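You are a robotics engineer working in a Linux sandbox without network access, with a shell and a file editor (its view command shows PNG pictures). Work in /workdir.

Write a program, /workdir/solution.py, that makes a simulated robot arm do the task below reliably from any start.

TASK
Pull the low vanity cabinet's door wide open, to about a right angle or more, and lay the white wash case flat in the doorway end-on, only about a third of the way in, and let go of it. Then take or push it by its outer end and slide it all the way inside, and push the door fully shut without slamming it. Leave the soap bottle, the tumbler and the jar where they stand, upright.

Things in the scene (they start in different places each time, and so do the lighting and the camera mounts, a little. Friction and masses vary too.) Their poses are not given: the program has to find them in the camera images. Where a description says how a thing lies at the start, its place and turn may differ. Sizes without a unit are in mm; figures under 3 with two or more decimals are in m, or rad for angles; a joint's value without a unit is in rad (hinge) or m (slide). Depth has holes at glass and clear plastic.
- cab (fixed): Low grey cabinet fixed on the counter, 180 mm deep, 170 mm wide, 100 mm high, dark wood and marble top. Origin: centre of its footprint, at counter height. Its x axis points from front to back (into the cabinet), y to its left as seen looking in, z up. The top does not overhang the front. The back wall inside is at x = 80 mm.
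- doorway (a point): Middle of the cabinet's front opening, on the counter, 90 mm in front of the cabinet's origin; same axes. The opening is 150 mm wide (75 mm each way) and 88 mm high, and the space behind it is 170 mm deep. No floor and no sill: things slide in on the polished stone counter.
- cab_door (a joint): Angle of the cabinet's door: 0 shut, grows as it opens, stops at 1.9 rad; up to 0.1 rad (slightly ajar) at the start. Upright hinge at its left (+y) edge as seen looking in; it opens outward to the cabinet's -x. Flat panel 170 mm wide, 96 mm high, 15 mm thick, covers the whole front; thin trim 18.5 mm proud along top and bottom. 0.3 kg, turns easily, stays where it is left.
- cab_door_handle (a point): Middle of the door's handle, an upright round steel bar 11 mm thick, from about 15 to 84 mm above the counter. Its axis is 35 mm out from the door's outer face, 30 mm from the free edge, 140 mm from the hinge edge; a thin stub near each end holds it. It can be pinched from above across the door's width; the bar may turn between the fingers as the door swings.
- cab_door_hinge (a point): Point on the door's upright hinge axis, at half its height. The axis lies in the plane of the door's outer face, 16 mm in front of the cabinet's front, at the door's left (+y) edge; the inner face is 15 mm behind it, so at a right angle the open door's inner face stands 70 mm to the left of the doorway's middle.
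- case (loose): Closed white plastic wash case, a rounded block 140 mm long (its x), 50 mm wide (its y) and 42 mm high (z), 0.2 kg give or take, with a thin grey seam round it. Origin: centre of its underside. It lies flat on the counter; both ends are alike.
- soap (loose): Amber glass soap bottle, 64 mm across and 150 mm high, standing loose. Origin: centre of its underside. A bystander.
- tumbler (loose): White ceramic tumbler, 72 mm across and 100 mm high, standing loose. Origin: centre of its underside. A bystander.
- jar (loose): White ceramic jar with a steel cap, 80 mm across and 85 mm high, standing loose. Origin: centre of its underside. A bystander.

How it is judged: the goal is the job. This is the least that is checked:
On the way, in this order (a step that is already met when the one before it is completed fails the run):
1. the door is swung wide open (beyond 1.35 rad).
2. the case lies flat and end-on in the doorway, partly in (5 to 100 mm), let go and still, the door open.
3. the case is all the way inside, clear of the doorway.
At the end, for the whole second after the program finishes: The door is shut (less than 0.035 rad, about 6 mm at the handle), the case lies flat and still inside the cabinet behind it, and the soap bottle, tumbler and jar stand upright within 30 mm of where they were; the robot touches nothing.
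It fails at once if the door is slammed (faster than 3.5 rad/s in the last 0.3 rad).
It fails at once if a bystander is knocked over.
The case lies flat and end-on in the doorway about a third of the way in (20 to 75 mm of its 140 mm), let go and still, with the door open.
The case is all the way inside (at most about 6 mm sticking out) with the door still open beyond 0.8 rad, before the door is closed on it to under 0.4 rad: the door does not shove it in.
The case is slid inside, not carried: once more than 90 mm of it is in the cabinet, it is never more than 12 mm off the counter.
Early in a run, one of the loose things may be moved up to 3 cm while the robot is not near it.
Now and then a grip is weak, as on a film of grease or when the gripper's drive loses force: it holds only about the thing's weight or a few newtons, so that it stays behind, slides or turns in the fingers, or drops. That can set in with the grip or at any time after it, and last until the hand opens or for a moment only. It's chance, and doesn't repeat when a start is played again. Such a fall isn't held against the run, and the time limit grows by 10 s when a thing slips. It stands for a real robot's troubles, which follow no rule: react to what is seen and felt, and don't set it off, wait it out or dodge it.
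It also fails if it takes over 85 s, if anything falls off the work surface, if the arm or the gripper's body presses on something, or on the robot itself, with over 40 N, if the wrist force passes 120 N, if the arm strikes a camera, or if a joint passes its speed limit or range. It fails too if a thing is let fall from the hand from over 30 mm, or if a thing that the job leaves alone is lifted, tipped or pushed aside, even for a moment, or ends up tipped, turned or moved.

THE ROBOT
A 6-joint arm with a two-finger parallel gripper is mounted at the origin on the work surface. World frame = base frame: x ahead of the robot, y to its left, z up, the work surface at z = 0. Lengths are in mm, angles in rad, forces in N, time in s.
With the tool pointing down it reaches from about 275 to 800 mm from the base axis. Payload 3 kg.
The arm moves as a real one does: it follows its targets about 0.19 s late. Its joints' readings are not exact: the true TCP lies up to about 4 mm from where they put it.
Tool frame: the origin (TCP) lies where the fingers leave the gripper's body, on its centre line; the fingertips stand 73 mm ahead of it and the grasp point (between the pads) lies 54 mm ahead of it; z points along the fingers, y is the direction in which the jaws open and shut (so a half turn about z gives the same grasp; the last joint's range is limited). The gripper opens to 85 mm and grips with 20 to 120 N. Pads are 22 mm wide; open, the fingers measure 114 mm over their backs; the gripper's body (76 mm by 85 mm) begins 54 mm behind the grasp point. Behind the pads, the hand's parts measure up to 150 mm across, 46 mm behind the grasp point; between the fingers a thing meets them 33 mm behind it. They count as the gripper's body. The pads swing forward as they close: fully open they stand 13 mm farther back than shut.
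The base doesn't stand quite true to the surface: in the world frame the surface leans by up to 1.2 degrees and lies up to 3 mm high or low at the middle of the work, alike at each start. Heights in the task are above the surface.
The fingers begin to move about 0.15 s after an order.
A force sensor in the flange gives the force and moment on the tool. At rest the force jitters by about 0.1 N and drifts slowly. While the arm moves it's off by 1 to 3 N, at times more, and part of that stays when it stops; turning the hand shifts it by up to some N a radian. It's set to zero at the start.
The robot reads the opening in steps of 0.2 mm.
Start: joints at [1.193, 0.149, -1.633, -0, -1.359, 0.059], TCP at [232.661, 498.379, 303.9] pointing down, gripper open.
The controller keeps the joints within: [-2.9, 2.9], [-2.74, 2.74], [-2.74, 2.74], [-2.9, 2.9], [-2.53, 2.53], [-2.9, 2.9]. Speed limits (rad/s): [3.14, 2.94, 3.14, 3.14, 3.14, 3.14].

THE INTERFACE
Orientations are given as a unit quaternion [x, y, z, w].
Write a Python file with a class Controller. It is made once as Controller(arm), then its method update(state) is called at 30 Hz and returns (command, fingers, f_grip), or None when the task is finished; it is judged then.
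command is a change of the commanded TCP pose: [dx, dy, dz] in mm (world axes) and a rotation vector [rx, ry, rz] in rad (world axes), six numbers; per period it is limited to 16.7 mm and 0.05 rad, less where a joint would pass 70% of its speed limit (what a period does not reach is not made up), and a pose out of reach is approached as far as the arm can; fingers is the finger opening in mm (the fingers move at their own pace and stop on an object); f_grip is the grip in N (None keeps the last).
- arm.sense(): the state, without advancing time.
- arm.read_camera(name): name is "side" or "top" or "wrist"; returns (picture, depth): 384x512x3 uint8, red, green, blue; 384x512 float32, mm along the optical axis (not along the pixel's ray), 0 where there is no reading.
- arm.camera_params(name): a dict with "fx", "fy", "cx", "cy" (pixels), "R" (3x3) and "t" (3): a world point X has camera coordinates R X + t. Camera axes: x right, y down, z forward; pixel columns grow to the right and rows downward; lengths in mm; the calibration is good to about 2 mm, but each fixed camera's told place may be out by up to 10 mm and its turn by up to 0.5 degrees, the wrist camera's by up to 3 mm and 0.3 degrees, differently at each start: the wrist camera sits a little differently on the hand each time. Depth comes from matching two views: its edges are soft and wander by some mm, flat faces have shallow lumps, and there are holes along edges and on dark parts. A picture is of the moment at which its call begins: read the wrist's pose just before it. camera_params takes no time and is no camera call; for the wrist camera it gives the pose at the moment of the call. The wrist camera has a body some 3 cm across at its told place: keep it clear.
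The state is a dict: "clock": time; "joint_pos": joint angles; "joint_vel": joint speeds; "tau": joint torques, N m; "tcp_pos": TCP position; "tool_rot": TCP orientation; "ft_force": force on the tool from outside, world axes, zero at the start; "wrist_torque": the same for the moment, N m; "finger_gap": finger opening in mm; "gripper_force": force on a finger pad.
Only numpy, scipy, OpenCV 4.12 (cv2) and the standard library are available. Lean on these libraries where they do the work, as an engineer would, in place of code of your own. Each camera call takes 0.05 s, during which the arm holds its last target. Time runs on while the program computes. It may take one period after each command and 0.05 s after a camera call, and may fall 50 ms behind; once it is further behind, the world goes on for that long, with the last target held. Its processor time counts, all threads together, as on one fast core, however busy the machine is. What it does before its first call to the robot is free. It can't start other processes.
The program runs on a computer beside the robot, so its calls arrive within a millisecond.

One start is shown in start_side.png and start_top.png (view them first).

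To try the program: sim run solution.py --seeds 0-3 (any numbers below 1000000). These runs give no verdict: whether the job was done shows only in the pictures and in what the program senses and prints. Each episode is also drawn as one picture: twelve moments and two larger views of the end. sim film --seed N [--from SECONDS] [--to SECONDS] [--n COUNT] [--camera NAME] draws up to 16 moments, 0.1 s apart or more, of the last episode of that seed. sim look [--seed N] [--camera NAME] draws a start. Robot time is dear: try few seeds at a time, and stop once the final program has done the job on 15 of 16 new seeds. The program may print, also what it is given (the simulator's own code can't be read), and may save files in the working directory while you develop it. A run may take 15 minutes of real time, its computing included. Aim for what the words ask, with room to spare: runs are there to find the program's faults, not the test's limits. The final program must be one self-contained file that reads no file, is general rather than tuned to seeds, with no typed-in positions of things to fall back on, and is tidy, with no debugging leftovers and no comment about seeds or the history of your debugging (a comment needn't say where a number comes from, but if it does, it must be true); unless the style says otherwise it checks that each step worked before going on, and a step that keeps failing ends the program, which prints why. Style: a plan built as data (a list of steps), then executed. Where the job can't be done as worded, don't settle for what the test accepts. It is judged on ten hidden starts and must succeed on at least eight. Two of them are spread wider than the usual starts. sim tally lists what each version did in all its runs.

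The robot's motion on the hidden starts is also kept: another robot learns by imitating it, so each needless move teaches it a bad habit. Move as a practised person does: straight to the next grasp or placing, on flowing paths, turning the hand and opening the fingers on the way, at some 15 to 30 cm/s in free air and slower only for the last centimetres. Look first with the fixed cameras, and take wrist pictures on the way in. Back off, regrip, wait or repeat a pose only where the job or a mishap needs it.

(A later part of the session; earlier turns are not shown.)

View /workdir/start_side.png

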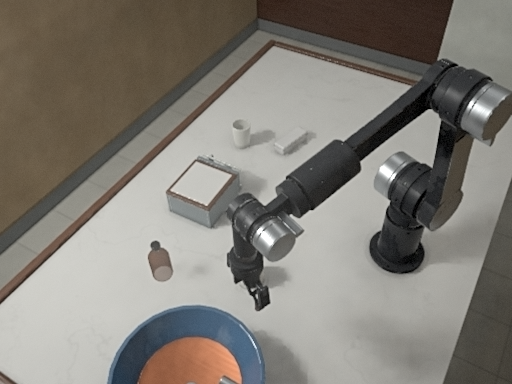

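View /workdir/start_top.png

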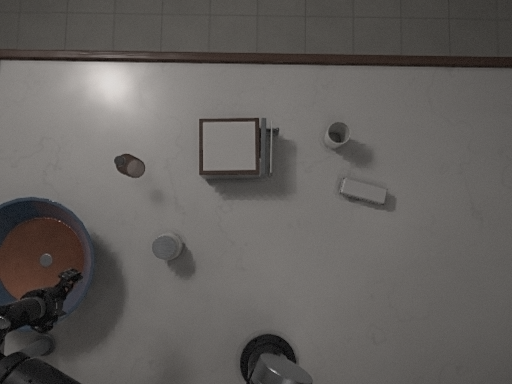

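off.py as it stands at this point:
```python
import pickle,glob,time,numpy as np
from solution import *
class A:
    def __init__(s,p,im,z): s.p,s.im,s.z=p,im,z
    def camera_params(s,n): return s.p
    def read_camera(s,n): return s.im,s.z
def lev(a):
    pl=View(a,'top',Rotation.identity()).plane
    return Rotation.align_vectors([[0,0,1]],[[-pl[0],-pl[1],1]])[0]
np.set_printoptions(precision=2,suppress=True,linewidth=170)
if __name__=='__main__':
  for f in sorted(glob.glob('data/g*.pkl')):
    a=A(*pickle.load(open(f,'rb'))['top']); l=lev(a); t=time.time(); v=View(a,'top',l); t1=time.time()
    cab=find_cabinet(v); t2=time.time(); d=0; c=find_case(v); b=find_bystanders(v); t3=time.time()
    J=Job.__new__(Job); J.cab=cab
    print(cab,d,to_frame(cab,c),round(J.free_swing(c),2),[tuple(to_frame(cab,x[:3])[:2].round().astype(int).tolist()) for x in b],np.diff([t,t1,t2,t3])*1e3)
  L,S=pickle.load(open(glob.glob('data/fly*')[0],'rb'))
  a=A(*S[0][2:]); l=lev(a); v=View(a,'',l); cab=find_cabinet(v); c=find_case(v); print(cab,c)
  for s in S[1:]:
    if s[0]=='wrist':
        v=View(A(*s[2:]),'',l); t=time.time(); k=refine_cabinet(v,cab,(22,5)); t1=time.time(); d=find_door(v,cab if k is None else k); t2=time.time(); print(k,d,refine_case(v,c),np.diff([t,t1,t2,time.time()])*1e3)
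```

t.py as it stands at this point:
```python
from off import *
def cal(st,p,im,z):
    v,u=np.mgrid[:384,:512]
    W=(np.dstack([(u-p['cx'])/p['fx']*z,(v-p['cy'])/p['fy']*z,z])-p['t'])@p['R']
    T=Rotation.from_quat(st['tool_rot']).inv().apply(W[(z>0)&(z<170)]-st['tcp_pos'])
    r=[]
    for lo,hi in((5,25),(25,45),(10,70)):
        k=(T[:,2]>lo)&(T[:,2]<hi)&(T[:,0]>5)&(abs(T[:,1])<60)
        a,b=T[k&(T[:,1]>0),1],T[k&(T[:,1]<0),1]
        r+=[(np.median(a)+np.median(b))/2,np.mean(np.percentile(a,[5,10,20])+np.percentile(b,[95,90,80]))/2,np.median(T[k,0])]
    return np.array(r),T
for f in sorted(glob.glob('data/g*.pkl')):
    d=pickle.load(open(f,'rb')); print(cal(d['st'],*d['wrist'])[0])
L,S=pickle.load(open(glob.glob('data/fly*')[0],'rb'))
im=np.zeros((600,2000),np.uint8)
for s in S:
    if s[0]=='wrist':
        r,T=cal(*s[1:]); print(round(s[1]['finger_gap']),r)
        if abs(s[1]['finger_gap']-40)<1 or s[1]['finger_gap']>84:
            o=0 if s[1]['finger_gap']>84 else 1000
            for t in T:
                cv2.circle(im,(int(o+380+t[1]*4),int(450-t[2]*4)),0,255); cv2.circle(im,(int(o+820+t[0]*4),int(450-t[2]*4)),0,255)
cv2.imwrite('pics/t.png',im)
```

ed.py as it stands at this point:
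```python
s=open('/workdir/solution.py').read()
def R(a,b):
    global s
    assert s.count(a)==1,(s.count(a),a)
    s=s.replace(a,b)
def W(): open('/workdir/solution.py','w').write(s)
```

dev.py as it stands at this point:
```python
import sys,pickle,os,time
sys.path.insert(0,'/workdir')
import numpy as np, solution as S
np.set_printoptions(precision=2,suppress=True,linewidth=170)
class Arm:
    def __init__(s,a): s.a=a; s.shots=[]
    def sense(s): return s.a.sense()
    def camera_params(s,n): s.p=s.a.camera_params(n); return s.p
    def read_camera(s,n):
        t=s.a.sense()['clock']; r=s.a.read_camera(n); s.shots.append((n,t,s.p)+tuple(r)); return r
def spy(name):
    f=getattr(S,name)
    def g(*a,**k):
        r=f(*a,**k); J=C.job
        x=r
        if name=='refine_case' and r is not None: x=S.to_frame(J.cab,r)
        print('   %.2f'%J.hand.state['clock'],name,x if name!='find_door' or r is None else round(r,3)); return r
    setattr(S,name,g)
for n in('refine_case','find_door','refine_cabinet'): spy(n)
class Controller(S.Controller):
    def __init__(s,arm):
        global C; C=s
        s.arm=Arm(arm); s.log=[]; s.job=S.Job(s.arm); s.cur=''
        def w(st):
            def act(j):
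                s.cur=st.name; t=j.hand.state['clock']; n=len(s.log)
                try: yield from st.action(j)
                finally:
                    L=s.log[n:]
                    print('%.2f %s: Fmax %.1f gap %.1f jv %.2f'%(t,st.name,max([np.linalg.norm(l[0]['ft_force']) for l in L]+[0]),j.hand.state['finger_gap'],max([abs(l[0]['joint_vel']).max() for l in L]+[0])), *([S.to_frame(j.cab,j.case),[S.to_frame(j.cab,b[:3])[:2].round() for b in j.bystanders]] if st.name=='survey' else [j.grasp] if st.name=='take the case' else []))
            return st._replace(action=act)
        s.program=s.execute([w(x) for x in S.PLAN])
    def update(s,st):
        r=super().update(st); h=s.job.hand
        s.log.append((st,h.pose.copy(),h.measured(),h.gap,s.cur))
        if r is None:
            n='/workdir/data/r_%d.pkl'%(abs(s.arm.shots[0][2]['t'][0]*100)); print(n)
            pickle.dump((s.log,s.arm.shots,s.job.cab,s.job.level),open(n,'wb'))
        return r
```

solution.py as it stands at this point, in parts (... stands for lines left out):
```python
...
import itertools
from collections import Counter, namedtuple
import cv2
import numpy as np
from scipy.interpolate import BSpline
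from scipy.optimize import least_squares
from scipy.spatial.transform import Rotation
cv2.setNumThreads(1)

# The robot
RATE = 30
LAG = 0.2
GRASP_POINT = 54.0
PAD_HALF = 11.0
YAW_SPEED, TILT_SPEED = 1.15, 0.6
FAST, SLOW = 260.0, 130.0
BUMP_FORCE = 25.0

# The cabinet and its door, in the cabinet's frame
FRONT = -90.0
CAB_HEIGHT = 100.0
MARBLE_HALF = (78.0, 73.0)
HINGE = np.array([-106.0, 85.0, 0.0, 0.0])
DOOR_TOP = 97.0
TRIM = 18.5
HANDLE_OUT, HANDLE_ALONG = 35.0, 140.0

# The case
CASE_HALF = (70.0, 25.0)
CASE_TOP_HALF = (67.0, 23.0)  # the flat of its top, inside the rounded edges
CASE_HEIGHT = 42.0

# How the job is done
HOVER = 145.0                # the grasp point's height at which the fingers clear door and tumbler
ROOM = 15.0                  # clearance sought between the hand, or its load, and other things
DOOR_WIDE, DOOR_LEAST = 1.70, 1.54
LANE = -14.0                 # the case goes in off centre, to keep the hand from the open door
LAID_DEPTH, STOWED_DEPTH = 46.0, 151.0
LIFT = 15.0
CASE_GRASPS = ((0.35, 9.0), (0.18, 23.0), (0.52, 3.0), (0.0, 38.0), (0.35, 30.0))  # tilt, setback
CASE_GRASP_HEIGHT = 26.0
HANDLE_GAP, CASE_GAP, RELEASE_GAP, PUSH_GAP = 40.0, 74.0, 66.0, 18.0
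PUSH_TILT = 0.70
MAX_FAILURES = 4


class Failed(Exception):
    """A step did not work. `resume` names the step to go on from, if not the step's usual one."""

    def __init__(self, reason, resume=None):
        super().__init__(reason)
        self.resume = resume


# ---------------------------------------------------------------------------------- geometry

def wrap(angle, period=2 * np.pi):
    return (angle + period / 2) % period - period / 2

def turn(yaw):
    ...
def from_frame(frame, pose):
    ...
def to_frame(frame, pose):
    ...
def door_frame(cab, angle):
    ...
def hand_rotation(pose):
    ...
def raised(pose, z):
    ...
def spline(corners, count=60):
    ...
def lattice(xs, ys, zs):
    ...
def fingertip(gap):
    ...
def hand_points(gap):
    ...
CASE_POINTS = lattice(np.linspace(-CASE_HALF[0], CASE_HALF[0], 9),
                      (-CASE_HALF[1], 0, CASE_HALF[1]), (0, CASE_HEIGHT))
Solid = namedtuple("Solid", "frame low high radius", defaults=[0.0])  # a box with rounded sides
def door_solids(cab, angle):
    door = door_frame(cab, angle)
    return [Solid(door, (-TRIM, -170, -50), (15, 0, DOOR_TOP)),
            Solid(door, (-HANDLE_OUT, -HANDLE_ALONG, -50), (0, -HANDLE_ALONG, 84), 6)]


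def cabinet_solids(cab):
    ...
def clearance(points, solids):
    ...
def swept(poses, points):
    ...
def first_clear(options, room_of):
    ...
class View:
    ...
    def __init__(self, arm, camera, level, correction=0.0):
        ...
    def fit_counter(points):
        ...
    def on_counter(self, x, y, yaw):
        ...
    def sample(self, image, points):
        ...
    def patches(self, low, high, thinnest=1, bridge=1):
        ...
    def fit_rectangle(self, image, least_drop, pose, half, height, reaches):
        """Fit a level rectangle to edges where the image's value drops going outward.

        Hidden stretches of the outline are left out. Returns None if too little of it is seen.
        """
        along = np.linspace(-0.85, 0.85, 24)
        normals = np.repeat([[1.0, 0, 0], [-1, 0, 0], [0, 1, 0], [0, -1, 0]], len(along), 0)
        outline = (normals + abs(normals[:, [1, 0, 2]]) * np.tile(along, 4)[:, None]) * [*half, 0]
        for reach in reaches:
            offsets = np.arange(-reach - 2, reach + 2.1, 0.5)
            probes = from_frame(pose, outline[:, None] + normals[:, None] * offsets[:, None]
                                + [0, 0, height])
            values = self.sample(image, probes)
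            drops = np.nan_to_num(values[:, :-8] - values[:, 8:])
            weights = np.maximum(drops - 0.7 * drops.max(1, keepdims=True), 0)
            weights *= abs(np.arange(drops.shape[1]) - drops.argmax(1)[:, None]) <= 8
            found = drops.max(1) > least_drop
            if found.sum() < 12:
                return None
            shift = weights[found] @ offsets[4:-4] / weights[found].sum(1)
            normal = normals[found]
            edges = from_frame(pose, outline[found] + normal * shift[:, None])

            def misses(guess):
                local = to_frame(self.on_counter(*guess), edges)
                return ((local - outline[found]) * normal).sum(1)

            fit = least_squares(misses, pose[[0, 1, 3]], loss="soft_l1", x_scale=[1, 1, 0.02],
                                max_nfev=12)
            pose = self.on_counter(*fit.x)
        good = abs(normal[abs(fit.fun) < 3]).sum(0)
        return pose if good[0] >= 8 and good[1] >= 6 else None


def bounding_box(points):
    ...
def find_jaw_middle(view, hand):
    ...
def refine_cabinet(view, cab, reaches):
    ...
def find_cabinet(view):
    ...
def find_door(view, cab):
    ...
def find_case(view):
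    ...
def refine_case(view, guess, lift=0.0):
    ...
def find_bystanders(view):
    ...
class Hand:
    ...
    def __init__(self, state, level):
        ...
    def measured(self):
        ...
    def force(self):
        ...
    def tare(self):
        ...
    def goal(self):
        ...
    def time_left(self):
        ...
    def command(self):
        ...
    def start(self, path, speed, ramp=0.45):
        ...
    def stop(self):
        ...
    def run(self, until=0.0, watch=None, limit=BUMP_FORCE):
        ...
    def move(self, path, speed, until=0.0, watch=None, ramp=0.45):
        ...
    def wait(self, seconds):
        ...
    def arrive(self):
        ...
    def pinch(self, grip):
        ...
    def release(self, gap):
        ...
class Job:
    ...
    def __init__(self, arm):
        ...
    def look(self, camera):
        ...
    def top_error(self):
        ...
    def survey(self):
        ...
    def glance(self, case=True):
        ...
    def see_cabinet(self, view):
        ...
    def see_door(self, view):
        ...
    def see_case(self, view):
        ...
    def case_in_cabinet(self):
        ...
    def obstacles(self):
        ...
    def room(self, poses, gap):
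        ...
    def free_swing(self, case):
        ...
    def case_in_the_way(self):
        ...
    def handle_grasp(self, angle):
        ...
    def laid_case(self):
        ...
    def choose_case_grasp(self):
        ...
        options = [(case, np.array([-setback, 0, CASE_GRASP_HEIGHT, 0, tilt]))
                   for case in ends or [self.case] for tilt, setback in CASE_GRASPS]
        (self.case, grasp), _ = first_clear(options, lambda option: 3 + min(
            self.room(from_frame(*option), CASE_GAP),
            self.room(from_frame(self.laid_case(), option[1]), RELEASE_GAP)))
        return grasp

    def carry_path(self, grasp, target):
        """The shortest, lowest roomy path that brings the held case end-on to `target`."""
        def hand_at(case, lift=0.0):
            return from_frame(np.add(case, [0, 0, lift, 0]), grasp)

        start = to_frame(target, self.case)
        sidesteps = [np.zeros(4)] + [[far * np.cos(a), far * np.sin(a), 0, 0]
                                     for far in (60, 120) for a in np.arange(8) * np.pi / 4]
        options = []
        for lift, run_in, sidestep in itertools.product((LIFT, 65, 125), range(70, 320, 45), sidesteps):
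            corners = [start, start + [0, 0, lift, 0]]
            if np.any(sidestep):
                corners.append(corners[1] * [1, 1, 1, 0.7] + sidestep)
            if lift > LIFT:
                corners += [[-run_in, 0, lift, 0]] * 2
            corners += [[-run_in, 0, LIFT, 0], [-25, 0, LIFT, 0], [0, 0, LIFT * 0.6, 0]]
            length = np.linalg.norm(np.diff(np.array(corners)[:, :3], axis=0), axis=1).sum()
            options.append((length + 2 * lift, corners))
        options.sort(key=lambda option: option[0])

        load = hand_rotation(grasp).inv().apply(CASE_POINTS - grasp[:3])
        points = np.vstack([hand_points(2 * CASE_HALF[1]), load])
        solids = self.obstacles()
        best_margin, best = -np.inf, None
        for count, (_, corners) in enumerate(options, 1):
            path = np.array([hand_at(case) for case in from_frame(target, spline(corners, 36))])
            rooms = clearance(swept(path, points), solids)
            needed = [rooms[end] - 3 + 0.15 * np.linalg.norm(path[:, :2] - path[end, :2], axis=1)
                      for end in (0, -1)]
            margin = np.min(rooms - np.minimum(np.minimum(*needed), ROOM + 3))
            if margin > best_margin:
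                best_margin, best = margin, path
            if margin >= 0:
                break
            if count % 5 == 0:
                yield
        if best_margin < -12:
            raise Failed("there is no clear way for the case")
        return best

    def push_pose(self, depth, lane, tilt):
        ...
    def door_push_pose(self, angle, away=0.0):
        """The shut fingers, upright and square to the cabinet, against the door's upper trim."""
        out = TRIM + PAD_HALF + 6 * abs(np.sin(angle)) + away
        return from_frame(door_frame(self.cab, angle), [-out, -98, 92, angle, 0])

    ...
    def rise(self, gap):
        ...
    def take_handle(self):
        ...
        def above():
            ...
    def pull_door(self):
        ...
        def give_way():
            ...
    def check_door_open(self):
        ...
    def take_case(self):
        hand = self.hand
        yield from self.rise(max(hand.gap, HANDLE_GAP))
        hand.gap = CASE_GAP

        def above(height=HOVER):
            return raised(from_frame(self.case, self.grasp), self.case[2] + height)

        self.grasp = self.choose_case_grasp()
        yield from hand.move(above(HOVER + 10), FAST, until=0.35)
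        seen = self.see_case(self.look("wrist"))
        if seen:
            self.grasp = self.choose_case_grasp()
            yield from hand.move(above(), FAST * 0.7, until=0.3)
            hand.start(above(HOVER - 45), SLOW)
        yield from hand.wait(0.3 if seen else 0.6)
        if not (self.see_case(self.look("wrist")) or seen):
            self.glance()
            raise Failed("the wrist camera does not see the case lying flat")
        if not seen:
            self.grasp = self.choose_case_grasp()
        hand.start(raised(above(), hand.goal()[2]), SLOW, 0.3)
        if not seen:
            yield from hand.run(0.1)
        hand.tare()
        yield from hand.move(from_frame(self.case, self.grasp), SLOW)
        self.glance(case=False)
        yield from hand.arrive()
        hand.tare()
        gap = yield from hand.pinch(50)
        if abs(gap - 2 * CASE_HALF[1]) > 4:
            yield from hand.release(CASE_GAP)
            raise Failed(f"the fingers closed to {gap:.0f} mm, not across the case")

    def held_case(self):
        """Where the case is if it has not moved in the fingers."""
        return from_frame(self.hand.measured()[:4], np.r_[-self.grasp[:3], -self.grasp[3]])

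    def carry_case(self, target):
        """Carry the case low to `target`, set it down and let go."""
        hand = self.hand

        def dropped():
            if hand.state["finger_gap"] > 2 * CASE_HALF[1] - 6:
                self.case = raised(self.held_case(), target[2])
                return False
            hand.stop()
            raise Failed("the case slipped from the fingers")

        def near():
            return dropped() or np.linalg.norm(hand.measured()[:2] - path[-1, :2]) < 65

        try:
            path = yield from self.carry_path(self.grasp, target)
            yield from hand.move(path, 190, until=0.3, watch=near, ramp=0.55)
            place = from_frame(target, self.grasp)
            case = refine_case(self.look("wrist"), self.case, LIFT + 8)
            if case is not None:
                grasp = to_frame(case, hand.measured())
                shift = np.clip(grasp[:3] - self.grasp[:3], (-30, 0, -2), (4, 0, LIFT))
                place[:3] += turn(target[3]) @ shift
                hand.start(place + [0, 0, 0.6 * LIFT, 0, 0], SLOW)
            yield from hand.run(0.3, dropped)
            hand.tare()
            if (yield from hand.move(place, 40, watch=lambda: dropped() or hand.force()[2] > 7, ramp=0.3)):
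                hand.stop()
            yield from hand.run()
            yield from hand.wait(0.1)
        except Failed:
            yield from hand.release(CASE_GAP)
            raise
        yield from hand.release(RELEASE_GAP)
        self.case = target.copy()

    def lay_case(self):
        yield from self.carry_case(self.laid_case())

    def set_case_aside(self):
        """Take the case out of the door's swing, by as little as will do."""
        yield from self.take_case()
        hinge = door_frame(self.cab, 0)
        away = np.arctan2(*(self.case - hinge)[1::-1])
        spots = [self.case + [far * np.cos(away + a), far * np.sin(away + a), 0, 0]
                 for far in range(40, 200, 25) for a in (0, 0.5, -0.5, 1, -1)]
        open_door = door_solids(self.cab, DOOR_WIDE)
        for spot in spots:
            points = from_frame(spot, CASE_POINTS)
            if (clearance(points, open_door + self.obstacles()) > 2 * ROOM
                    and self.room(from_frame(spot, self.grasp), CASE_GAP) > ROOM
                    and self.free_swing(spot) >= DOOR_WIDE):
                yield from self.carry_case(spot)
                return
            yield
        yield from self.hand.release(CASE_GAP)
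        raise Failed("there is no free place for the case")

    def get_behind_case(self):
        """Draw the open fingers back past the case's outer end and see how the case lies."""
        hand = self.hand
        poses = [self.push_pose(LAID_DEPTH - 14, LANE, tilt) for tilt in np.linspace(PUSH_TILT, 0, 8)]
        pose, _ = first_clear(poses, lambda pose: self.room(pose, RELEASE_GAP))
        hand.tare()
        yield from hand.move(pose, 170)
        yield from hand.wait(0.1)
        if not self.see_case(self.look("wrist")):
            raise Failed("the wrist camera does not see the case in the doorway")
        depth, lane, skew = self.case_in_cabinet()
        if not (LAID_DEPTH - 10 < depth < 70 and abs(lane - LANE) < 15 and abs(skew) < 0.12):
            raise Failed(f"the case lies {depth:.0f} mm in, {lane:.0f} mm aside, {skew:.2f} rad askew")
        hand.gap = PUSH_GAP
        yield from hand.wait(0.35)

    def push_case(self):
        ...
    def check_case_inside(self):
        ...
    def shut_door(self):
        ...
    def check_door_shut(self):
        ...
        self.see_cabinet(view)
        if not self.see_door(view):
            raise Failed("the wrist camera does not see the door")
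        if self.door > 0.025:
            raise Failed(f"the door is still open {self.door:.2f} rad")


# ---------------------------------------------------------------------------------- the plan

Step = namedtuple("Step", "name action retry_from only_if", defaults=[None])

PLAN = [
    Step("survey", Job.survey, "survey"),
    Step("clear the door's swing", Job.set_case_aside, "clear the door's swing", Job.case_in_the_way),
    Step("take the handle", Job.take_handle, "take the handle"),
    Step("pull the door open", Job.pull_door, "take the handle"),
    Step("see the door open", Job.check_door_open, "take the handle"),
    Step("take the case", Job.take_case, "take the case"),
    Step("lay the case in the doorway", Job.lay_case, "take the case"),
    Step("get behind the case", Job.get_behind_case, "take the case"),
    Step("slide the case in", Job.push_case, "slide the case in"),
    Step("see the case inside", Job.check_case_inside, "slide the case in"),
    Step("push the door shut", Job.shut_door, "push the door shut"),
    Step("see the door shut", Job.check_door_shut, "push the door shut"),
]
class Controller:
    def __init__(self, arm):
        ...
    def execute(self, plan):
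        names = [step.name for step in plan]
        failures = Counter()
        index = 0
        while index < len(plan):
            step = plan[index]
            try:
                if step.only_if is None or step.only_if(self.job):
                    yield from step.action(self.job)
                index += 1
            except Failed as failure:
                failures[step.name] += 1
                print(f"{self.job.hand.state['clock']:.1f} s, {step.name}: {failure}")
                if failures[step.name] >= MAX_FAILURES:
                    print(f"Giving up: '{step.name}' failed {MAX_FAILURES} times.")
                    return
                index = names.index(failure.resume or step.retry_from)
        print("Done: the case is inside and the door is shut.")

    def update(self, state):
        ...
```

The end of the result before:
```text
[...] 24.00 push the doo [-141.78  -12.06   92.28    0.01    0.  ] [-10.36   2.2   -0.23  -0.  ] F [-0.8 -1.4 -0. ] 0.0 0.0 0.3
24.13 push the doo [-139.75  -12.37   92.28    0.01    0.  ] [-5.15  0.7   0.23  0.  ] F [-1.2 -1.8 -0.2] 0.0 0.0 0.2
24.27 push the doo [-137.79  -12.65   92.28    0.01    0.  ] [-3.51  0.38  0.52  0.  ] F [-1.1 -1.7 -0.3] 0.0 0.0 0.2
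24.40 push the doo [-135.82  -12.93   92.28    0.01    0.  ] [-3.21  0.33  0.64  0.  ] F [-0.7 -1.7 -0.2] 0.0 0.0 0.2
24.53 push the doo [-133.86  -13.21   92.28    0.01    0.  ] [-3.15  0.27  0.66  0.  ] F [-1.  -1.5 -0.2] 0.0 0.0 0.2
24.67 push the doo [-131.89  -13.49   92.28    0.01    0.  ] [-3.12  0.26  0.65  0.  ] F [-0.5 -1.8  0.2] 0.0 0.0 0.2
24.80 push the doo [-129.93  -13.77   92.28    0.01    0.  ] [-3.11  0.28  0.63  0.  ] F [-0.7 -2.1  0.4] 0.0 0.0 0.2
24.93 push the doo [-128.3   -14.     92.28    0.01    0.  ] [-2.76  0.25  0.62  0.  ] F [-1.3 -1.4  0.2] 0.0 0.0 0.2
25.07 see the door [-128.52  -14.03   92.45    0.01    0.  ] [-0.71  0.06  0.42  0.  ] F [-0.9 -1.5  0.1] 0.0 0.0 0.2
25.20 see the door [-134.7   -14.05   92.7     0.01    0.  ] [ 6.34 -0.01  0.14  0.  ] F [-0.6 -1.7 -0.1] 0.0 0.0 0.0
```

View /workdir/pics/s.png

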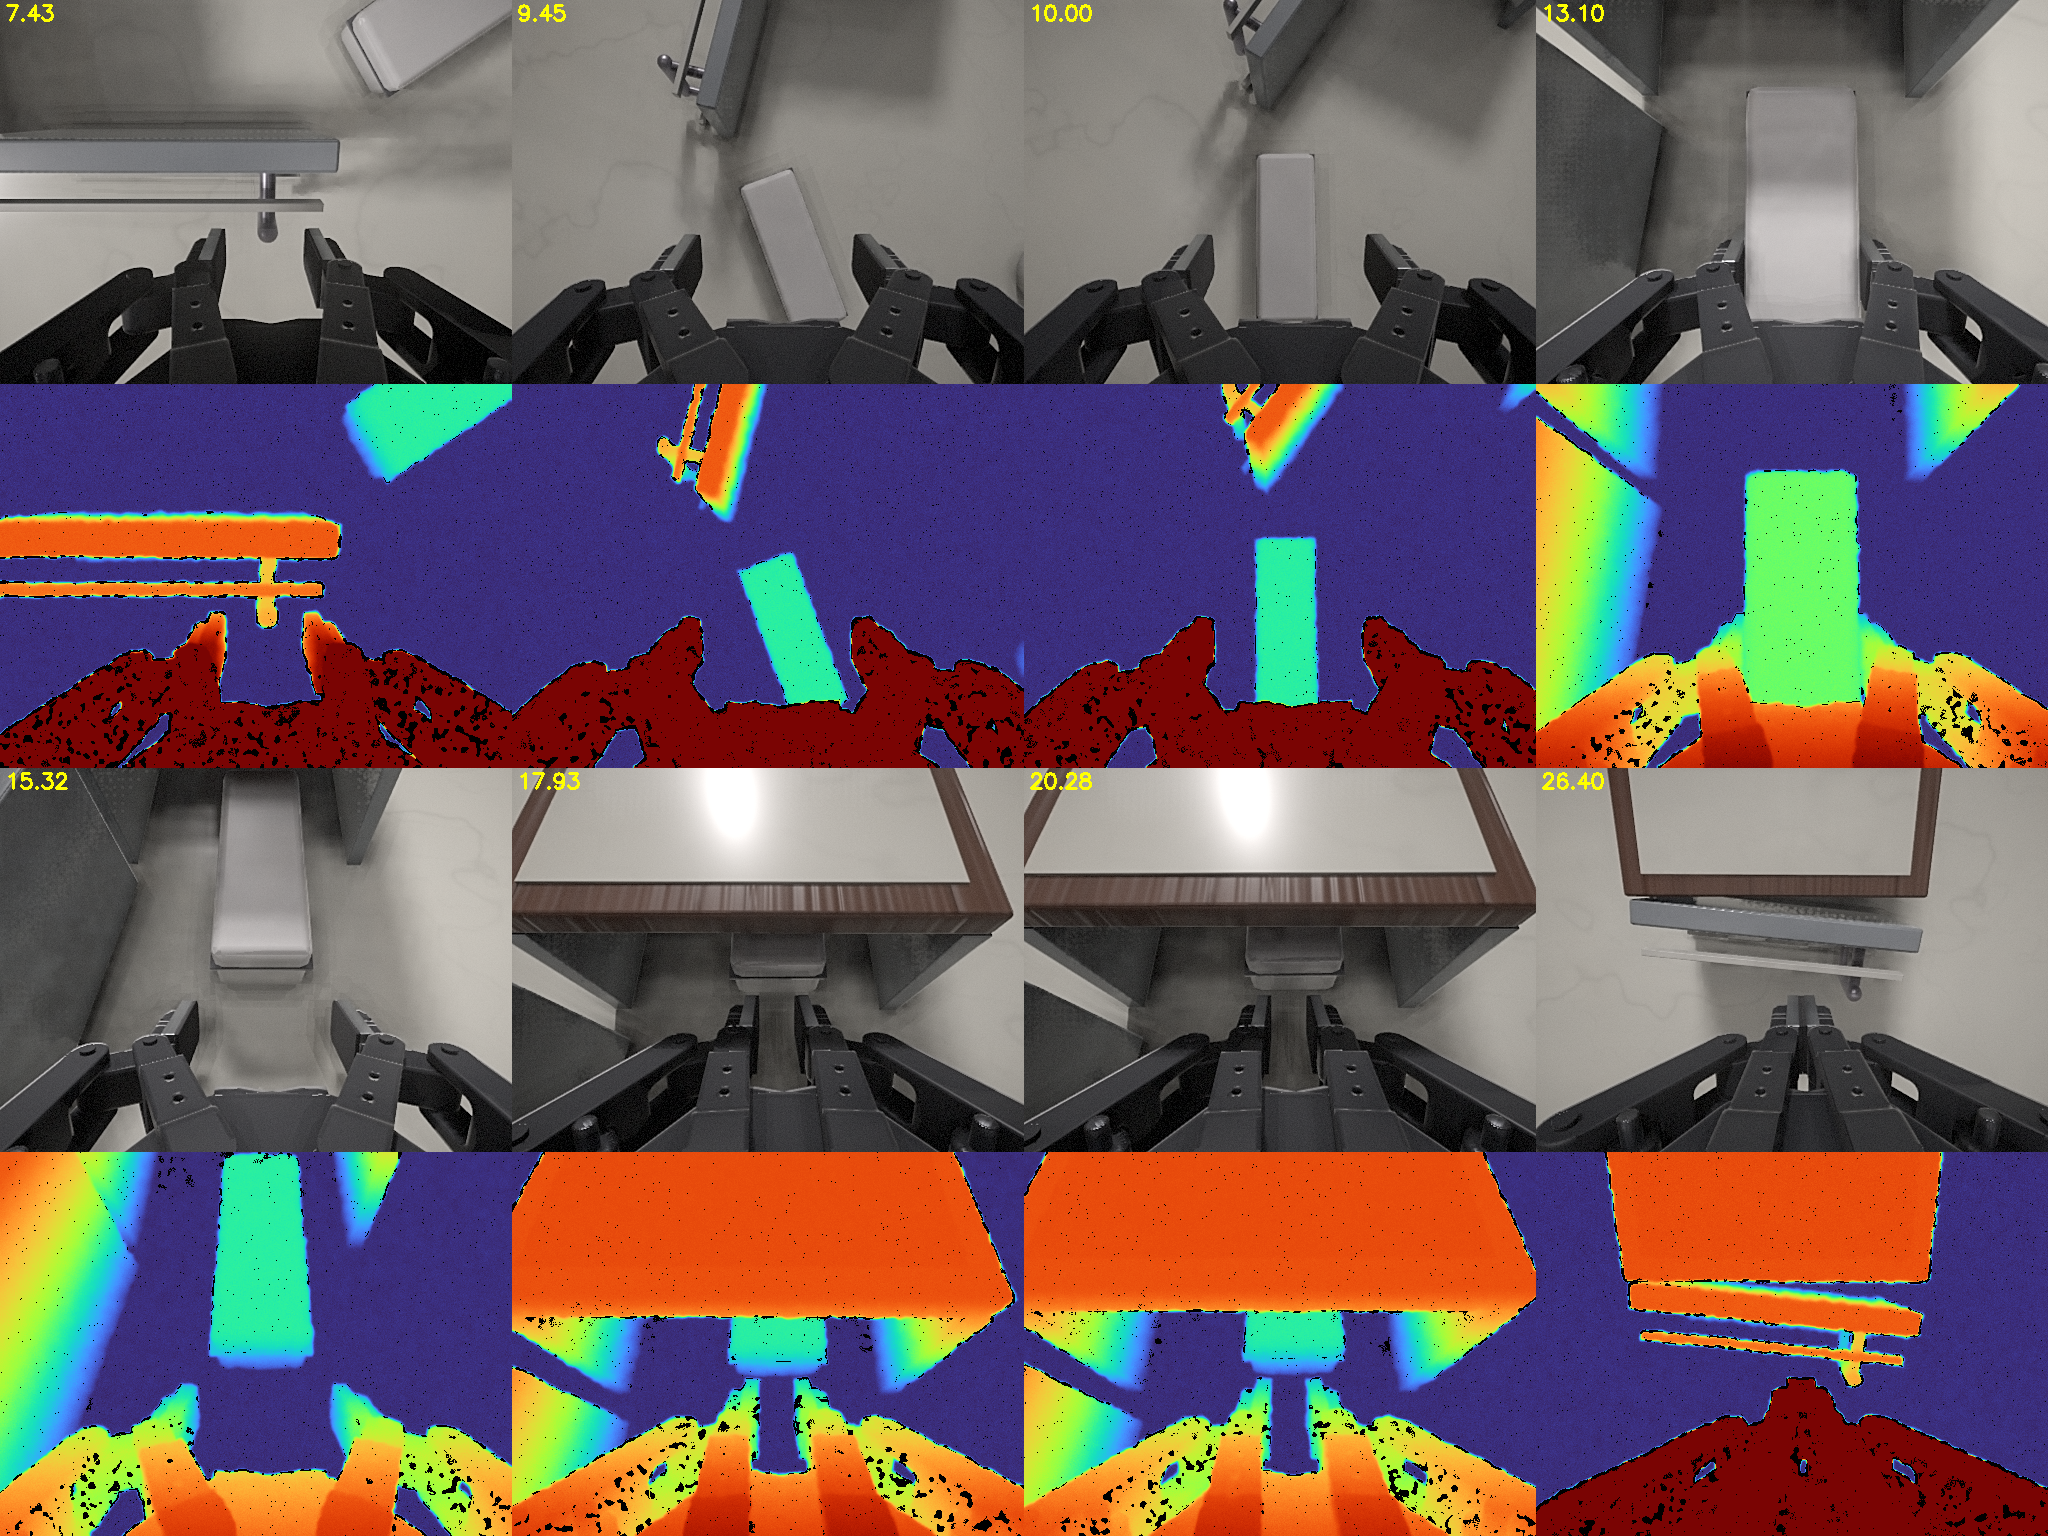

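```bash
cd /workdir; cat > t.py <<'E'
from off import *
L,S,cab,lv=pickle.load(open('data/r_3825.pkl','rb'))
t=np.array([l[0]['clock'] for l in L]); P=np.array([l[1] for l in L]); M=np.array([l[2] for l in L])
# time at which each command took effect
tc=np.r_[t[1:]-1/30,t[-1]]
def pred(d,tau,n=7):
    taps=np.linspace(-1,1,21); w=np.hanning(23)[1:-1]; w/=w.sum()
    return sum(wi*np.array([np.interp(t-d-tau*x,tc,P[:,k]) for k in range(5)]).T for wi,x in zip(w,taps))
r=least_squares(lambda x:(pred(*x)-M)[:,:3].ravel(),[.19,.1],loss='soft_l1'); print(r.x)
E=M-pred(*r.x)
im=np.full((900,2000,3),255,np.uint8)
for k,c in enumerate([(0,0,255),(0,150,0),(255,0,0)]):
    for y in(-5,0,5): cv2.line(im,(0,150+300*k-y*15),(2000,150+300*k-y*15),(200,200,200))
    cv2.polylines(im,[np.c_[t*70,150+300*k-E[:,k]*15].astype(np.int32)],False,c,2)
    cv2.polylines(im,[np.c_[t*70,150+300*k-np.gradient(M[:,k],t)/3].astype(np.int32)],False,(120,120,120))
cv2.imwrite('pics/t.png',im)
E
python3 t.py
```

View /workdir/pics/t.png

```text
[0.23 0.13]
```

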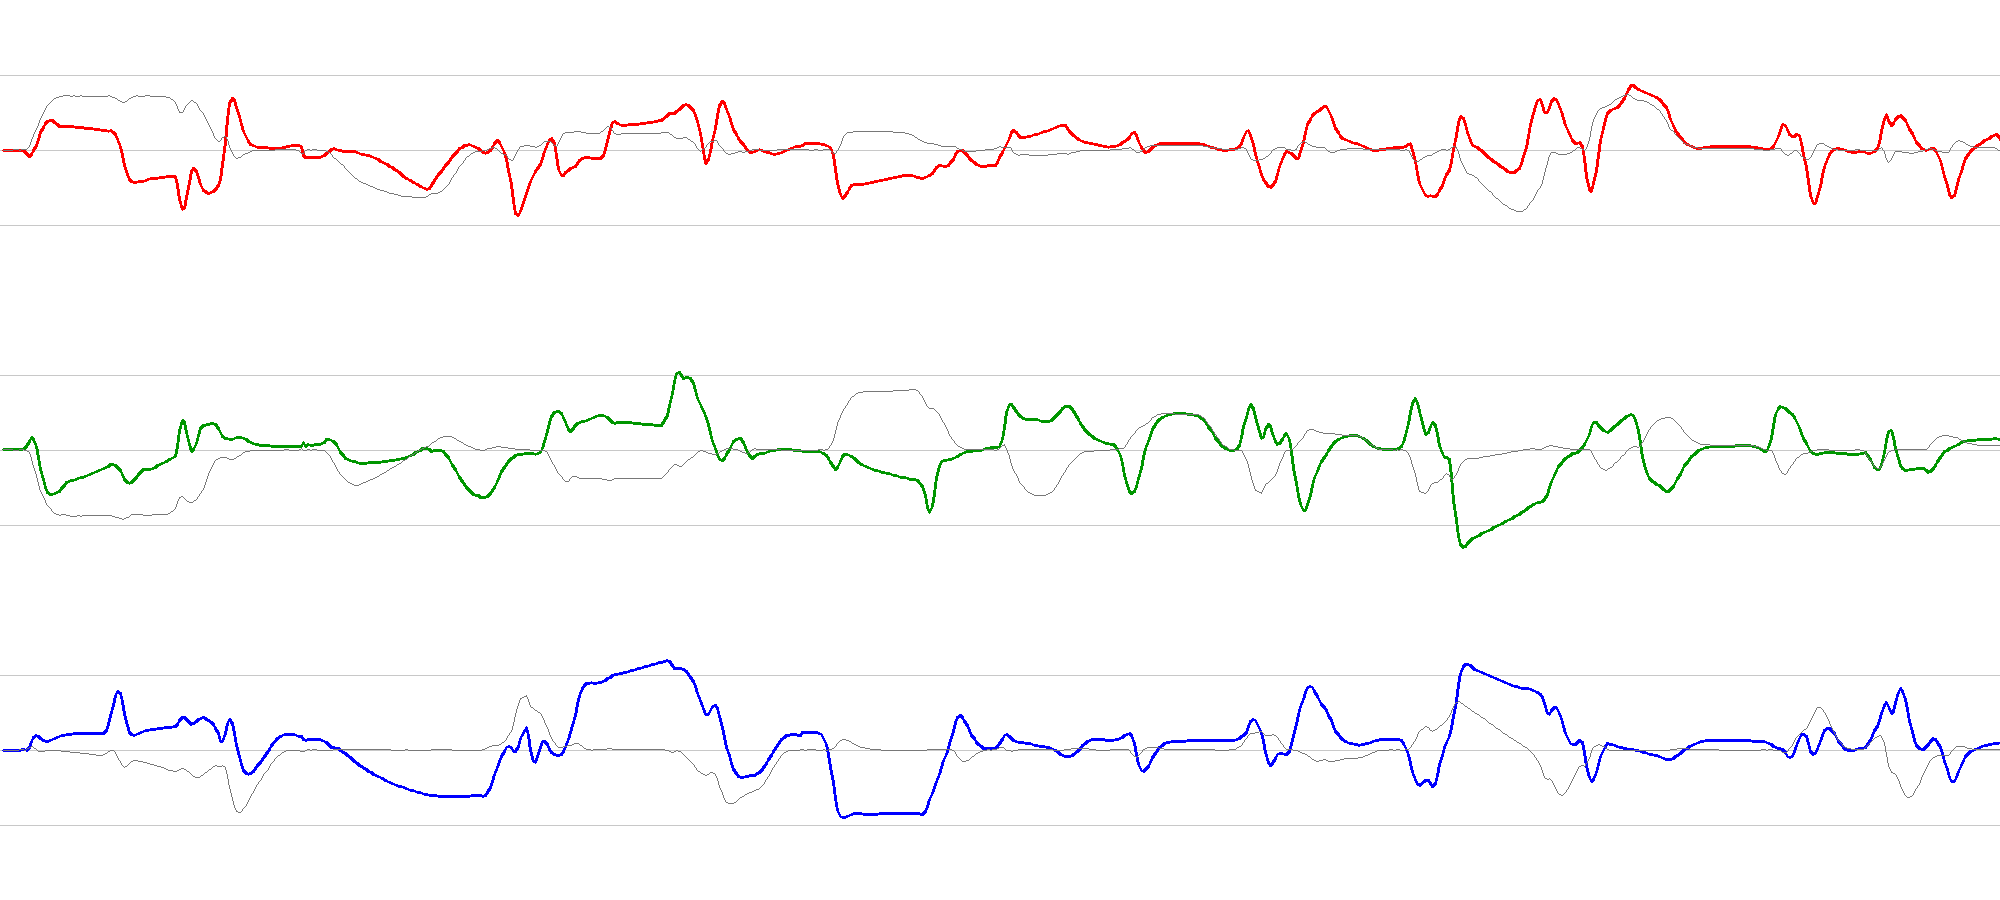

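```bash
cd /workdir; python3 - <<'E'
from ed import *
R("YAW_SPEED, TILT_SPEED = 1.15, 0.6","YAW_SPEED, TILT_SPEED = 1.25, 0.6")
R("BUMP_FORCE = 25.0","BUMP_FORCE, DOOR_FORCE = 25.0, 85.0")
R("limit=60","limit=DOOR_FORCE")
R("46.0, 151.0","47.0, 154.0")
R("LIFT = 15.0","LIFT = 17.0")
R("PUSH_TILT = 0.70","PUSH_TILT = 0.75")
R("((0.35, 9.0), (0.18, 23.0), (0.52, 3.0), (0.0, 38.0), (0.35, 30.0))  # tilt, setback",
  "((0.35, 10), (0.18, 24), (0.52, 3), (0.0, 38), (0.35, 30), (0.52, 50))  # tilt, setback")
R("np.linspace(-0.85, 0.85, 24)","np.linspace(-0.9, 0.9, 32)")
R("good[0] >= 8 and good[1] >= 6","good[0] >= 10 and good[1] >= 6")
R('''    """A step did not work. `resume` names the step to go on from, if not the step's usual one."""

    def __init__(self, reason, resume=None):
        super().__init__(reason)
        self.resume = resume
''','''    """A step did not work; the message says why."""
''')
R("failure.resume or step.retry_from","step.retry_from")
R('''        """The shut fingers, upright and square to the cabinet, against the door's upper trim."""
        out = TRIM + PAD_HALF + 6 * abs(np.sin(angle)) + away
        return from_frame(door_frame(self.cab, angle), [-out, -98, 92, angle, 0])
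''','''        """The shut fingers, upright and square to the cabinet, against the handle from outside."""
        out = HANDLE_OUT + HANDLE_RADIUS + PAD_HALF + away
        return from_frame(door_frame(self.cab, angle), [-out, -HANDLE_ALONG, 82, angle, 0])
''')
R("HANDLE_OUT, HANDLE_ALONG = 35.0, 140.0","HANDLE_OUT, HANDLE_ALONG, HANDLE_RADIUS = 35.0, 140.0, 5.5")
R("(0, -HANDLE_ALONG, 84), 6)","(0, -HANDLE_ALONG, 84), HANDLE_RADIUS)")
a=s.index("    def get_behind_case"); b=s.index("# ---------------------------------------------------------------------------------- the plan")
R(s[a:b] if 0 else __import__('ed').s[__import__('ed').s.index("    def get_behind_case"):__import__('ed').s.index("# ---------------------------------------------------------------------------------- the plan")],'''    def behind_case(self):
        """A little short of the case's outer end, tilted as far as there is room for."""
        depth, lane, _ = self.case_in_cabinet()
        poses = [self.push_pose(depth - 13, lane, tilt) for tilt in np.linspace(PUSH_TILT, 0, 8)]
        return first_clear(poses, lambda pose: self.room(pose, self.hand.gap))[0]

    def get_behind_case(self):
        """Draw the open fingers back past the case's outer end and see how the case lies."""
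        hand = self.hand
        expected = self.case_in_cabinet()[0]
        hand.tare()
        yield from hand.move(self.behind_case(), 170)
        if not self.see_case(self.look("wrist")):
            raise Failed("the wrist camera does not see the case in the doorway")
        depth, lane, skew = self.case_in_cabinet()
        if not (30 < depth < 65 and abs(lane - LANE) < 15 and abs(skew) < 0.12):
            raise Failed(f"the case lies {depth:.0f} mm in, {lane:.0f} mm aside, {skew:.2f} rad askew")
        if depth < expected - 7:
            yield from hand.move(self.behind_case(), SLOW)
        hand.gap = PUSH_GAP
        yield from hand.wait(0.2)

    def push_case(self):
        """Push with the fingers a little apart: two points of contact keep the case straight."""
        hand = self.hand
        depth, lane, _ = self.case_in_cabinet()
        if hand.goal()[2] > self.cab[2] + CASE_HEIGHT:
            yield from hand.move(self.behind_case(), SLOW)
        hand.tare()
        tilt = hand.goal()[4]
        yield from hand.move(self.push_pose(depth, lane, tilt), 50, until=0.2, ramp=0.3)
        path = [self.push_pose(d, lane, t)
                for d, t in np.linspace([depth, tilt], [STOWED_DEPTH, PUSH_TILT], 12)]
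        if (yield from hand.move(path, 110, watch=lambda: np.linalg.norm(hand.force()) > 14)):
            hand.stop()
            yield from hand.run()
        yield from hand.wait(0.1)
        self.case = from_frame(self.cab, [FRONT + STOWED_DEPTH - CASE_HALF[0], lane, 0, 0])

    def check_case_inside(self):
        hand = self.hand
        back = np.r_[turn(self.cab[3]) @ [-75, 0, 70], 0, -0.1]
        yield from hand.move(hand.goal() + back, FAST * 0.7, until=0.25)
        if not self.see_case(self.look("wrist")):
            yield from hand.arrive()
            if not self.see_case(self.look("wrist")):
                raise Failed("the wrist camera does not see the case")
        depth = self.case_in_cabinet()[0]
        if depth < 2 * CASE_HALF[0] + 2:
            raise Failed(f"the case is only {depth:.0f} mm in")

    def shut_door(self):
        hand = self.hand
        hand.gap = 3.0
        start, behind = hand.goal(), self.door_push_pose(self.door, 14)
        over = raised(behind, self.cab[2] + HOVER)
        up = raised(start + 0.1 * (over - start), over[2] + 10)
        yield from hand.move(spline([start, up, over]), FAST, until=0.35)
        yield from hand.move(behind, SLOW, until=0.3)
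        hand.tare()
        arc = [self.door_push_pose(angle) for angle in np.linspace(self.door, 0.025, 30)]
        yield from hand.move(arc, 180, until=0.15, ramp=0.65)
        inward = turn(self.cab[3])[:, 0]
        yield from hand.move(self.door_push_pose(0, -5), 9, ramp=0.15,
                             watch=lambda: hand.force() @ inward < -6)
        hand.stop()

    def check_door_shut(self):
        hand = self.hand
        hand.start(self.door_push_pose(0, 16), SLOW, 0.3)
        yield from hand.run(0.15, limit=DOOR_FORCE)
        hand.start(raised(hand.goal(), self.cab[2] + HOVER), SLOW)
        yield from hand.run(limit=DOOR_FORCE)
        yield from hand.wait(LAG)
        view = self.look("wrist")
        self.see_cabinet(view)
        if not self.see_door(view):
            raise Failed("the wrist camera does not see the door")
        if self.door > 0.025:
            raise Failed(f"the door is still open {self.door:.2f} rad")


''')
R('''        if not (self.see_case(self.look("wrist")) or seen):
            self.glance()
            raise Failed("the wrist camera does not see the case lying flat")
''','''        if not (self.see_case(self.look("wrist")) or seen):
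            yield from hand.move(above(2 * HOVER), FAST)
            if not self.see_case(self.look("wrist")):
                self.glance()
            raise Failed("the wrist camera does not see the case lying flat")
''')
R("def carry_path(self, grasp, target):","def carry_path(self, grasp, target, run_ins):")
R("(LIFT, 65, 125), range(70, 320, 45), sidesteps)","(LIFT, 65, 125), run_ins, sidesteps)")
R("[-25, 0, LIFT, 0], [0, 0, LIFT * 0.6, 0]]","[-min(25, run_in), 0, LIFT, 0], [0, 0, LIFT * 0.6, 0]]")
R("def carry_case(self, target):","def carry_case(self, target, run_ins):")
R("self.carry_path(self.grasp, target)","self.carry_path(self.grasp, target, run_ins)")
R("self.carry_case(self.laid_case())","self.carry_case(self.laid_case(), range(70, 320, 45))")
R("self.carry_case(spot)","self.carry_case(spot, [0])")
R('''                grasp = to_frame(case, hand.measured())
                shift = np.clip(grasp[:3] - self.grasp[:3], (-30, 0, -2), (4, 0, LIFT))
                place[:3] += turn(target[3]) @ shift
''','''                slip = to_frame(case, hand.measured())[:3] - self.grasp[:3]
                place[:3] += turn(target[3]) @ np.clip(slip, (-30, 0, -2), (4, 0, LIFT))
                self.grasp[0] += slip[0]
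''')
R('''        yield from hand.release(RELEASE_GAP)
        self.case = target.copy()
''','''        yield from hand.release(RELEASE_GAP)
        self.case = raised(self.held_case(), target[2])
''')
R("if count % 5 == 0","if count % 7 == 0")
W()
E
python3 - <<'E'
s=open('/workdir/dev.py').read()
s=s.replace("h.gap,s.cur))","h.gap,s.cur)); s.aux.append(s.job.obstacles() if s.job.bystanders is not None else None)")
s=s.replace("s.log=[];","s.log=[]; s.aux=[];")
s=s.replace("            pickle.dump(","""            o={}
            for l,ob in zip(s.log,s.aux):
                if ob:
                    P=S.swept(l[2],S.hand_points(l[0]['finger_gap']))
                    o[l[4]]=np.minimum(o.get(l[4],999),[S.clearance(P,x)[0] for x in(ob[:3],ob[3:5],ob[5:])])
            print('clear cab/door/by:',' '.join('%s:%d/%d/%d'%(k.split()[0]+k.split()[-1][:3],*v) for k,v in o.items()))
            pickle.dump(""")
s=s.replace("for n in('refine_case','find_door','refine_cabinet')","for n in('refine_case','find_door')")
open('/workdir/dev.py','w').write(s)
E
sim run dev.py --seeds 4-7
```

```text
seed 4: ran (25.37 s, 0.2 s of it while the program computed)
  peaks (forces smoothed over 0.04 s; joint_speed as a share of its limit): {'wrist_N': 43.48, 'joint_speed': 0.54}
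  printed:
    0.05 survey: Fmax 0.1 gap 85.4 jv 0.00 [-374.15   42.86    0.05    0.42] [array([-380., -234.]), array([252.,  71.]), array([144., 145.])]
       2.90 find_door 0.058
    0.13 take the handle: Fmax 27.2 gap 9.9 jv 0.65
    4.40 pull the door open: Fmax 46.8 gap 25.9 jv 1.04
       7.37 find_door 1.702
    6.90 see the door open: Fmax 6.6 gap 39.9 jv 0.33
       9.25 refine_case [-373.27   24.69    0.38    0.47]
       9.80 refine_case [-374.73   23.77    0.53    0.47]
    7.37 take the case: Fmax 16.5 gap 49.4 jv 1.71 [-10.     0.    26.     0.     0.35]
       12.90 refine_case [-173.5   -11.23   10.84    0.  ]
    11.33 lay the case in the doorway: Fmax 17.3 gap 60.0 jv 0.62
       15.12 refine_case [-116.22  -12.95    0.44    0.  ]
    13.95 get behind the case: Fmax 4.4 gap 60.3 jv 0.68
    15.37 slide the case in: Fmax 5.5 gap 17.9 jv 0.18
       17.90 refine_case [-12.45 -14.05   0.4   -0.03]
    17.17 see the case inside: Fmax 4.7 gap 17.9 jv 0.30
    17.90 push the door shut: Fmax 5.2 gap 2.9 jv 0.61
       23.82 find_door 0.007
    22.45 see the door shut: Fmax 9.2 gap 2.9 jv 0.22
    Done: the case is inside and the door is shut.
    /workdir/data/r_3825.pkl
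    clear cab/door/by: takehan:38/0/132 pullope:38/0/166 seeope:90/0/272 takecas:98/10/125 laydoo:16/13/126 getcas:14/12/135 slidein:17/16/135 seeins:15/16/180 pushshu:38/0/168 seeshu:47/45/182
seed 5: ran (44.3 s, 0.48 s of it while the program computed)
  peaks (forces smoothed over 0.04 s; joint_speed as a share of its limit): {'wrist_N': 48.45, 'joint_speed': 0.65}
  printed:
    0.05 survey: Fmax 0.3 gap 85.4 jv 0.00 [-328.2   157.77   -0.02   -0.97] [array([-324., -168.]), array([311.,  61.]), array([271., 209.])]
       3.17 find_door 0.003
    0.13 take the handle: Fmax 23.7 gap 9.9 jv 0.70
    4.63 pull the door open: Fmax 51.8 gap 25.7 jv 0.93
       7.67 find_door 1.706
    7.20 see the door open: Fmax 5.7 gap 39.9 jv 0.32
       8.55 refine_case [-312.43  178.65    0.23   -0.87]
       9.10 refine_case [-312.39  179.57    0.6    -0.88]
    7.67 take the case: Fmax 22.2 gap 49.4 jv 2.04 [-10.     0.    26.     0.     0.35]
       13.50 refine_case [-175.52  -13.58   14.88   -0.01]
    10.63 lay the case in the doorway: Fmax 22.5 gap 60.0 jv 0.72
       15.72 refine_case [-116.61  -14.46    1.6    -0.  ]
    14.55 get behind the case: Fmax 7.0 gap 60.3 jv 0.52
    15.97 slide the case in: Fmax 8.9 gap 17.9 jv 0.16
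       18.50 refine_case [-11.71 -15.44   1.5   -0.  ]
    17.77 see the case inside: Fmax 7.4 gap 17.9 jv 0.25
    18.50 push the door shut: Fmax 7.1 gap 2.9 jv 0.59
       24.28 find_door None
    22.92 see the door shut: Fmax 11.3 gap 2.9 jv 0.22
    24.3 s, see the door shut: the wrist camera does not see the door
    24.28 push the door shut: Fmax 2.9 gap 2.9 jv 0.65
       30.37 find_door None
    28.97 see the door shut: Fmax 2.9 gap 2.9 jv 0.22
    30.4 s, see the door shut: the wrist camera does not see the door
    30.37 push the door shut: Fmax 3.5 gap 2.9 jv 0.67
       36.42 find_door None
    35.02 see the door shut: Fmax 1.9 gap 2.9 jv 0.22
    36.4 s, see the door shut: the wrist camera does not see the door
    36.42 push the door shut: Fmax 3.2 gap 2.9 jv 0.67
       42.47 find_door None
    41.07 see the door shut: Fmax 2.7 gap 2.9 jv 0.22
    42.5 s, see the door shut: the wrist camera does not see the door
    Giving up: 'see the door shut' failed 4 times.
    /workdir/data/r_3369.pkl
    clear cab/door/by: takehan:34/0/124 pullope:34/0/82 seeope:93/0/207 takecas:99/9/219 laydoo:14/14/47 getcas:13/10/63 slidein:17/18/63 seeins:15/17/102 pushshu:38/0/86 seeshu:43/70/103
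seed 6: ran (26.35 s, 0.28 s of it while the program computed)
  peaks (forces smoothed over 0.04 s; joint_speed as a share of its limit): {'wrist_N': 45.26, 'joint_speed': 0.52}
  printed:
    0.05 survey: Fmax 0.2 gap 85.4 jv 0.00 [-541.17   50.2     0.05    0.02] [array([-382., -155.]), array([311.,  64.]), array([246., 210.])]
       3.03 find_door 0.093
    0.13 take the handle: Fmax 13.9 gap 9.9 jv 0.72
    4.50 pull the door open: Fmax 49.5 gap 25.7 jv 0.96
       7.43 find_door 1.702
    6.97 see the door open: Fmax 6.4 gap 39.9 jv 0.31
       9.22 refine_case [-538.51   25.06   -3.58    0.09]
       9.77 refine_case [-540.31   23.99   -3.56    0.09]
    7.43 take the case: Fmax 21.5 gap 49.4 jv 1.63 [-10.     0.    26.     0.     0.35]
       13.70 refine_case None
    11.30 lay the case in the doorway: Fmax 26.0 gap 60.0 jv 0.40
       15.88 refine_case [-118.01  -14.61   -1.74    0.  ]
    14.72 get behind the case: Fmax 5.4 gap 60.3 jv 0.53
    16.13 slide the case in: Fmax 5.6 gap 17.9 jv 0.16
       18.63 refine_case [-15.79 -15.03  -1.03   0.01]
    17.90 see the case inside: Fmax 5.7 gap 17.9 jv 0.25
    18.63 push the door shut: Fmax 6.4 gap 2.9 jv 0.58
       24.72 find_door 0.005
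    23.35 see the door shut: Fmax 9.8 gap 2.9 jv 0.21
    Done: the case is inside and the door is shut.
    /workdir/data/r_1067.pkl
    clear cab/door/by: takehan:40/0/132 pullope:40/0/117 seeope:92/0/218 takecas:98/9/150 laydoo:16/14/48 getcas:14/10/68 slidein:17/18/68 seeins:15/17/130 pushshu:38/0/125 seeshu:46/45/149
seed 7: ran (44.72 s, 0.43 s of it while the program computed)
  peaks (forces smoothed over 0.04 s; joint_speed as a share of its limit): {'wrist_N': 40.51, 'joint_speed': 0.55}
  printed:
    0.05 survey: Fmax 0.3 gap 85.4 jv 0.00 [-508.72   56.81    0.01    0.4 ] [array([-511., -144.]), array([184., 132.]), array([ 98., 251.])]
       2.97 find_door 0.027
    0.13 take the handle: Fmax 8.3 gap 9.9 jv 0.67
    4.47 pull the door open: Fmax 45.7 gap 25.7 jv 1.02
       7.47 find_door 1.687
    7.00 see the door open: Fmax 4.8 gap 39.9 jv 0.30
       9.38 refine_case [-509.7    68.84    0.47    0.42]
       9.93 refine_case [-510.91   68.4     0.43    0.42]
    7.47 take the case: Fmax 15.2 gap 49.4 jv 1.74 [-10.     0.    26.     0.     0.35]
       13.80 refine_case [-173.27  -12.18   11.7    -0.01]
    11.50 lay the case in the doorway: Fmax 17.2 gap 60.0 jv 0.46
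       15.98 refine_case [-116.91  -12.77   -0.1    -0.  ]
    14.85 get behind the case: Fmax 2.8 gap 60.3 jv 0.64
    16.23 slide the case in: Fmax 3.7 gap 17.9 jv 0.17
       18.77 refine_case [-14.54 -13.63  -0.28  -0.03]
    18.03 see the case inside: Fmax 2.8 gap 17.9 jv 0.27
    18.77 push the door shut: Fmax 6.4 gap 2.9 jv 0.62
       24.82 find_door None
    23.45 see the door shut: Fmax 9.0 gap 2.9 jv 0.20
    24.8 s, see the door shut: the wrist camera does not see the door
    24.82 push the door shut: Fmax 2.7 gap 2.9 jv 0.76
       30.87 find_door None
    29.47 see the door shut: Fmax 2.4 gap 2.9 jv 0.20
    30.9 s, see the door shut: the wrist camera does not see the door
    30.87 push the door shut: Fmax 3.1 gap 2.9 jv 0.76
       36.92 find_door None
    35.52 see the door shut: Fmax 2.8 gap 2.9 jv 0.20
    36.9 s, see the door shut: the wrist camera does not see the door
    36.92 push the door shut: Fmax 2.9 gap 2.9 jv 0.76
       42.93 find_door None
    41.53 see the door shut: Fmax 2.4 gap 2.9 jv 0.20
    42.9 s, see the door shut: the wrist camera does not see the door
    Giving up: 'see the door shut' failed 4 times.
    /workdir/data/r_2976.pkl
    clear cab/door/by: takehan:36/0/113 pullope:36/0/212 seeope:91/0/247 takecas:98/11/84 laydoo:16/13/81 getcas:14/11/141 slidein:17/16/140 seeins:15/16/228 pushshu:38/0/219 seeshu:43/69/267
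seed 4 drawn, picture: /workdir/pics/film_19_4.png
seed 5 drawn, picture: /workdir/pics/film_19_5.png
seed 6 drawn, picture: /workdir/pics/film_19_6.png
seed 7 drawn, picture: /workdir/pics/film_19_7.png
4 run
```

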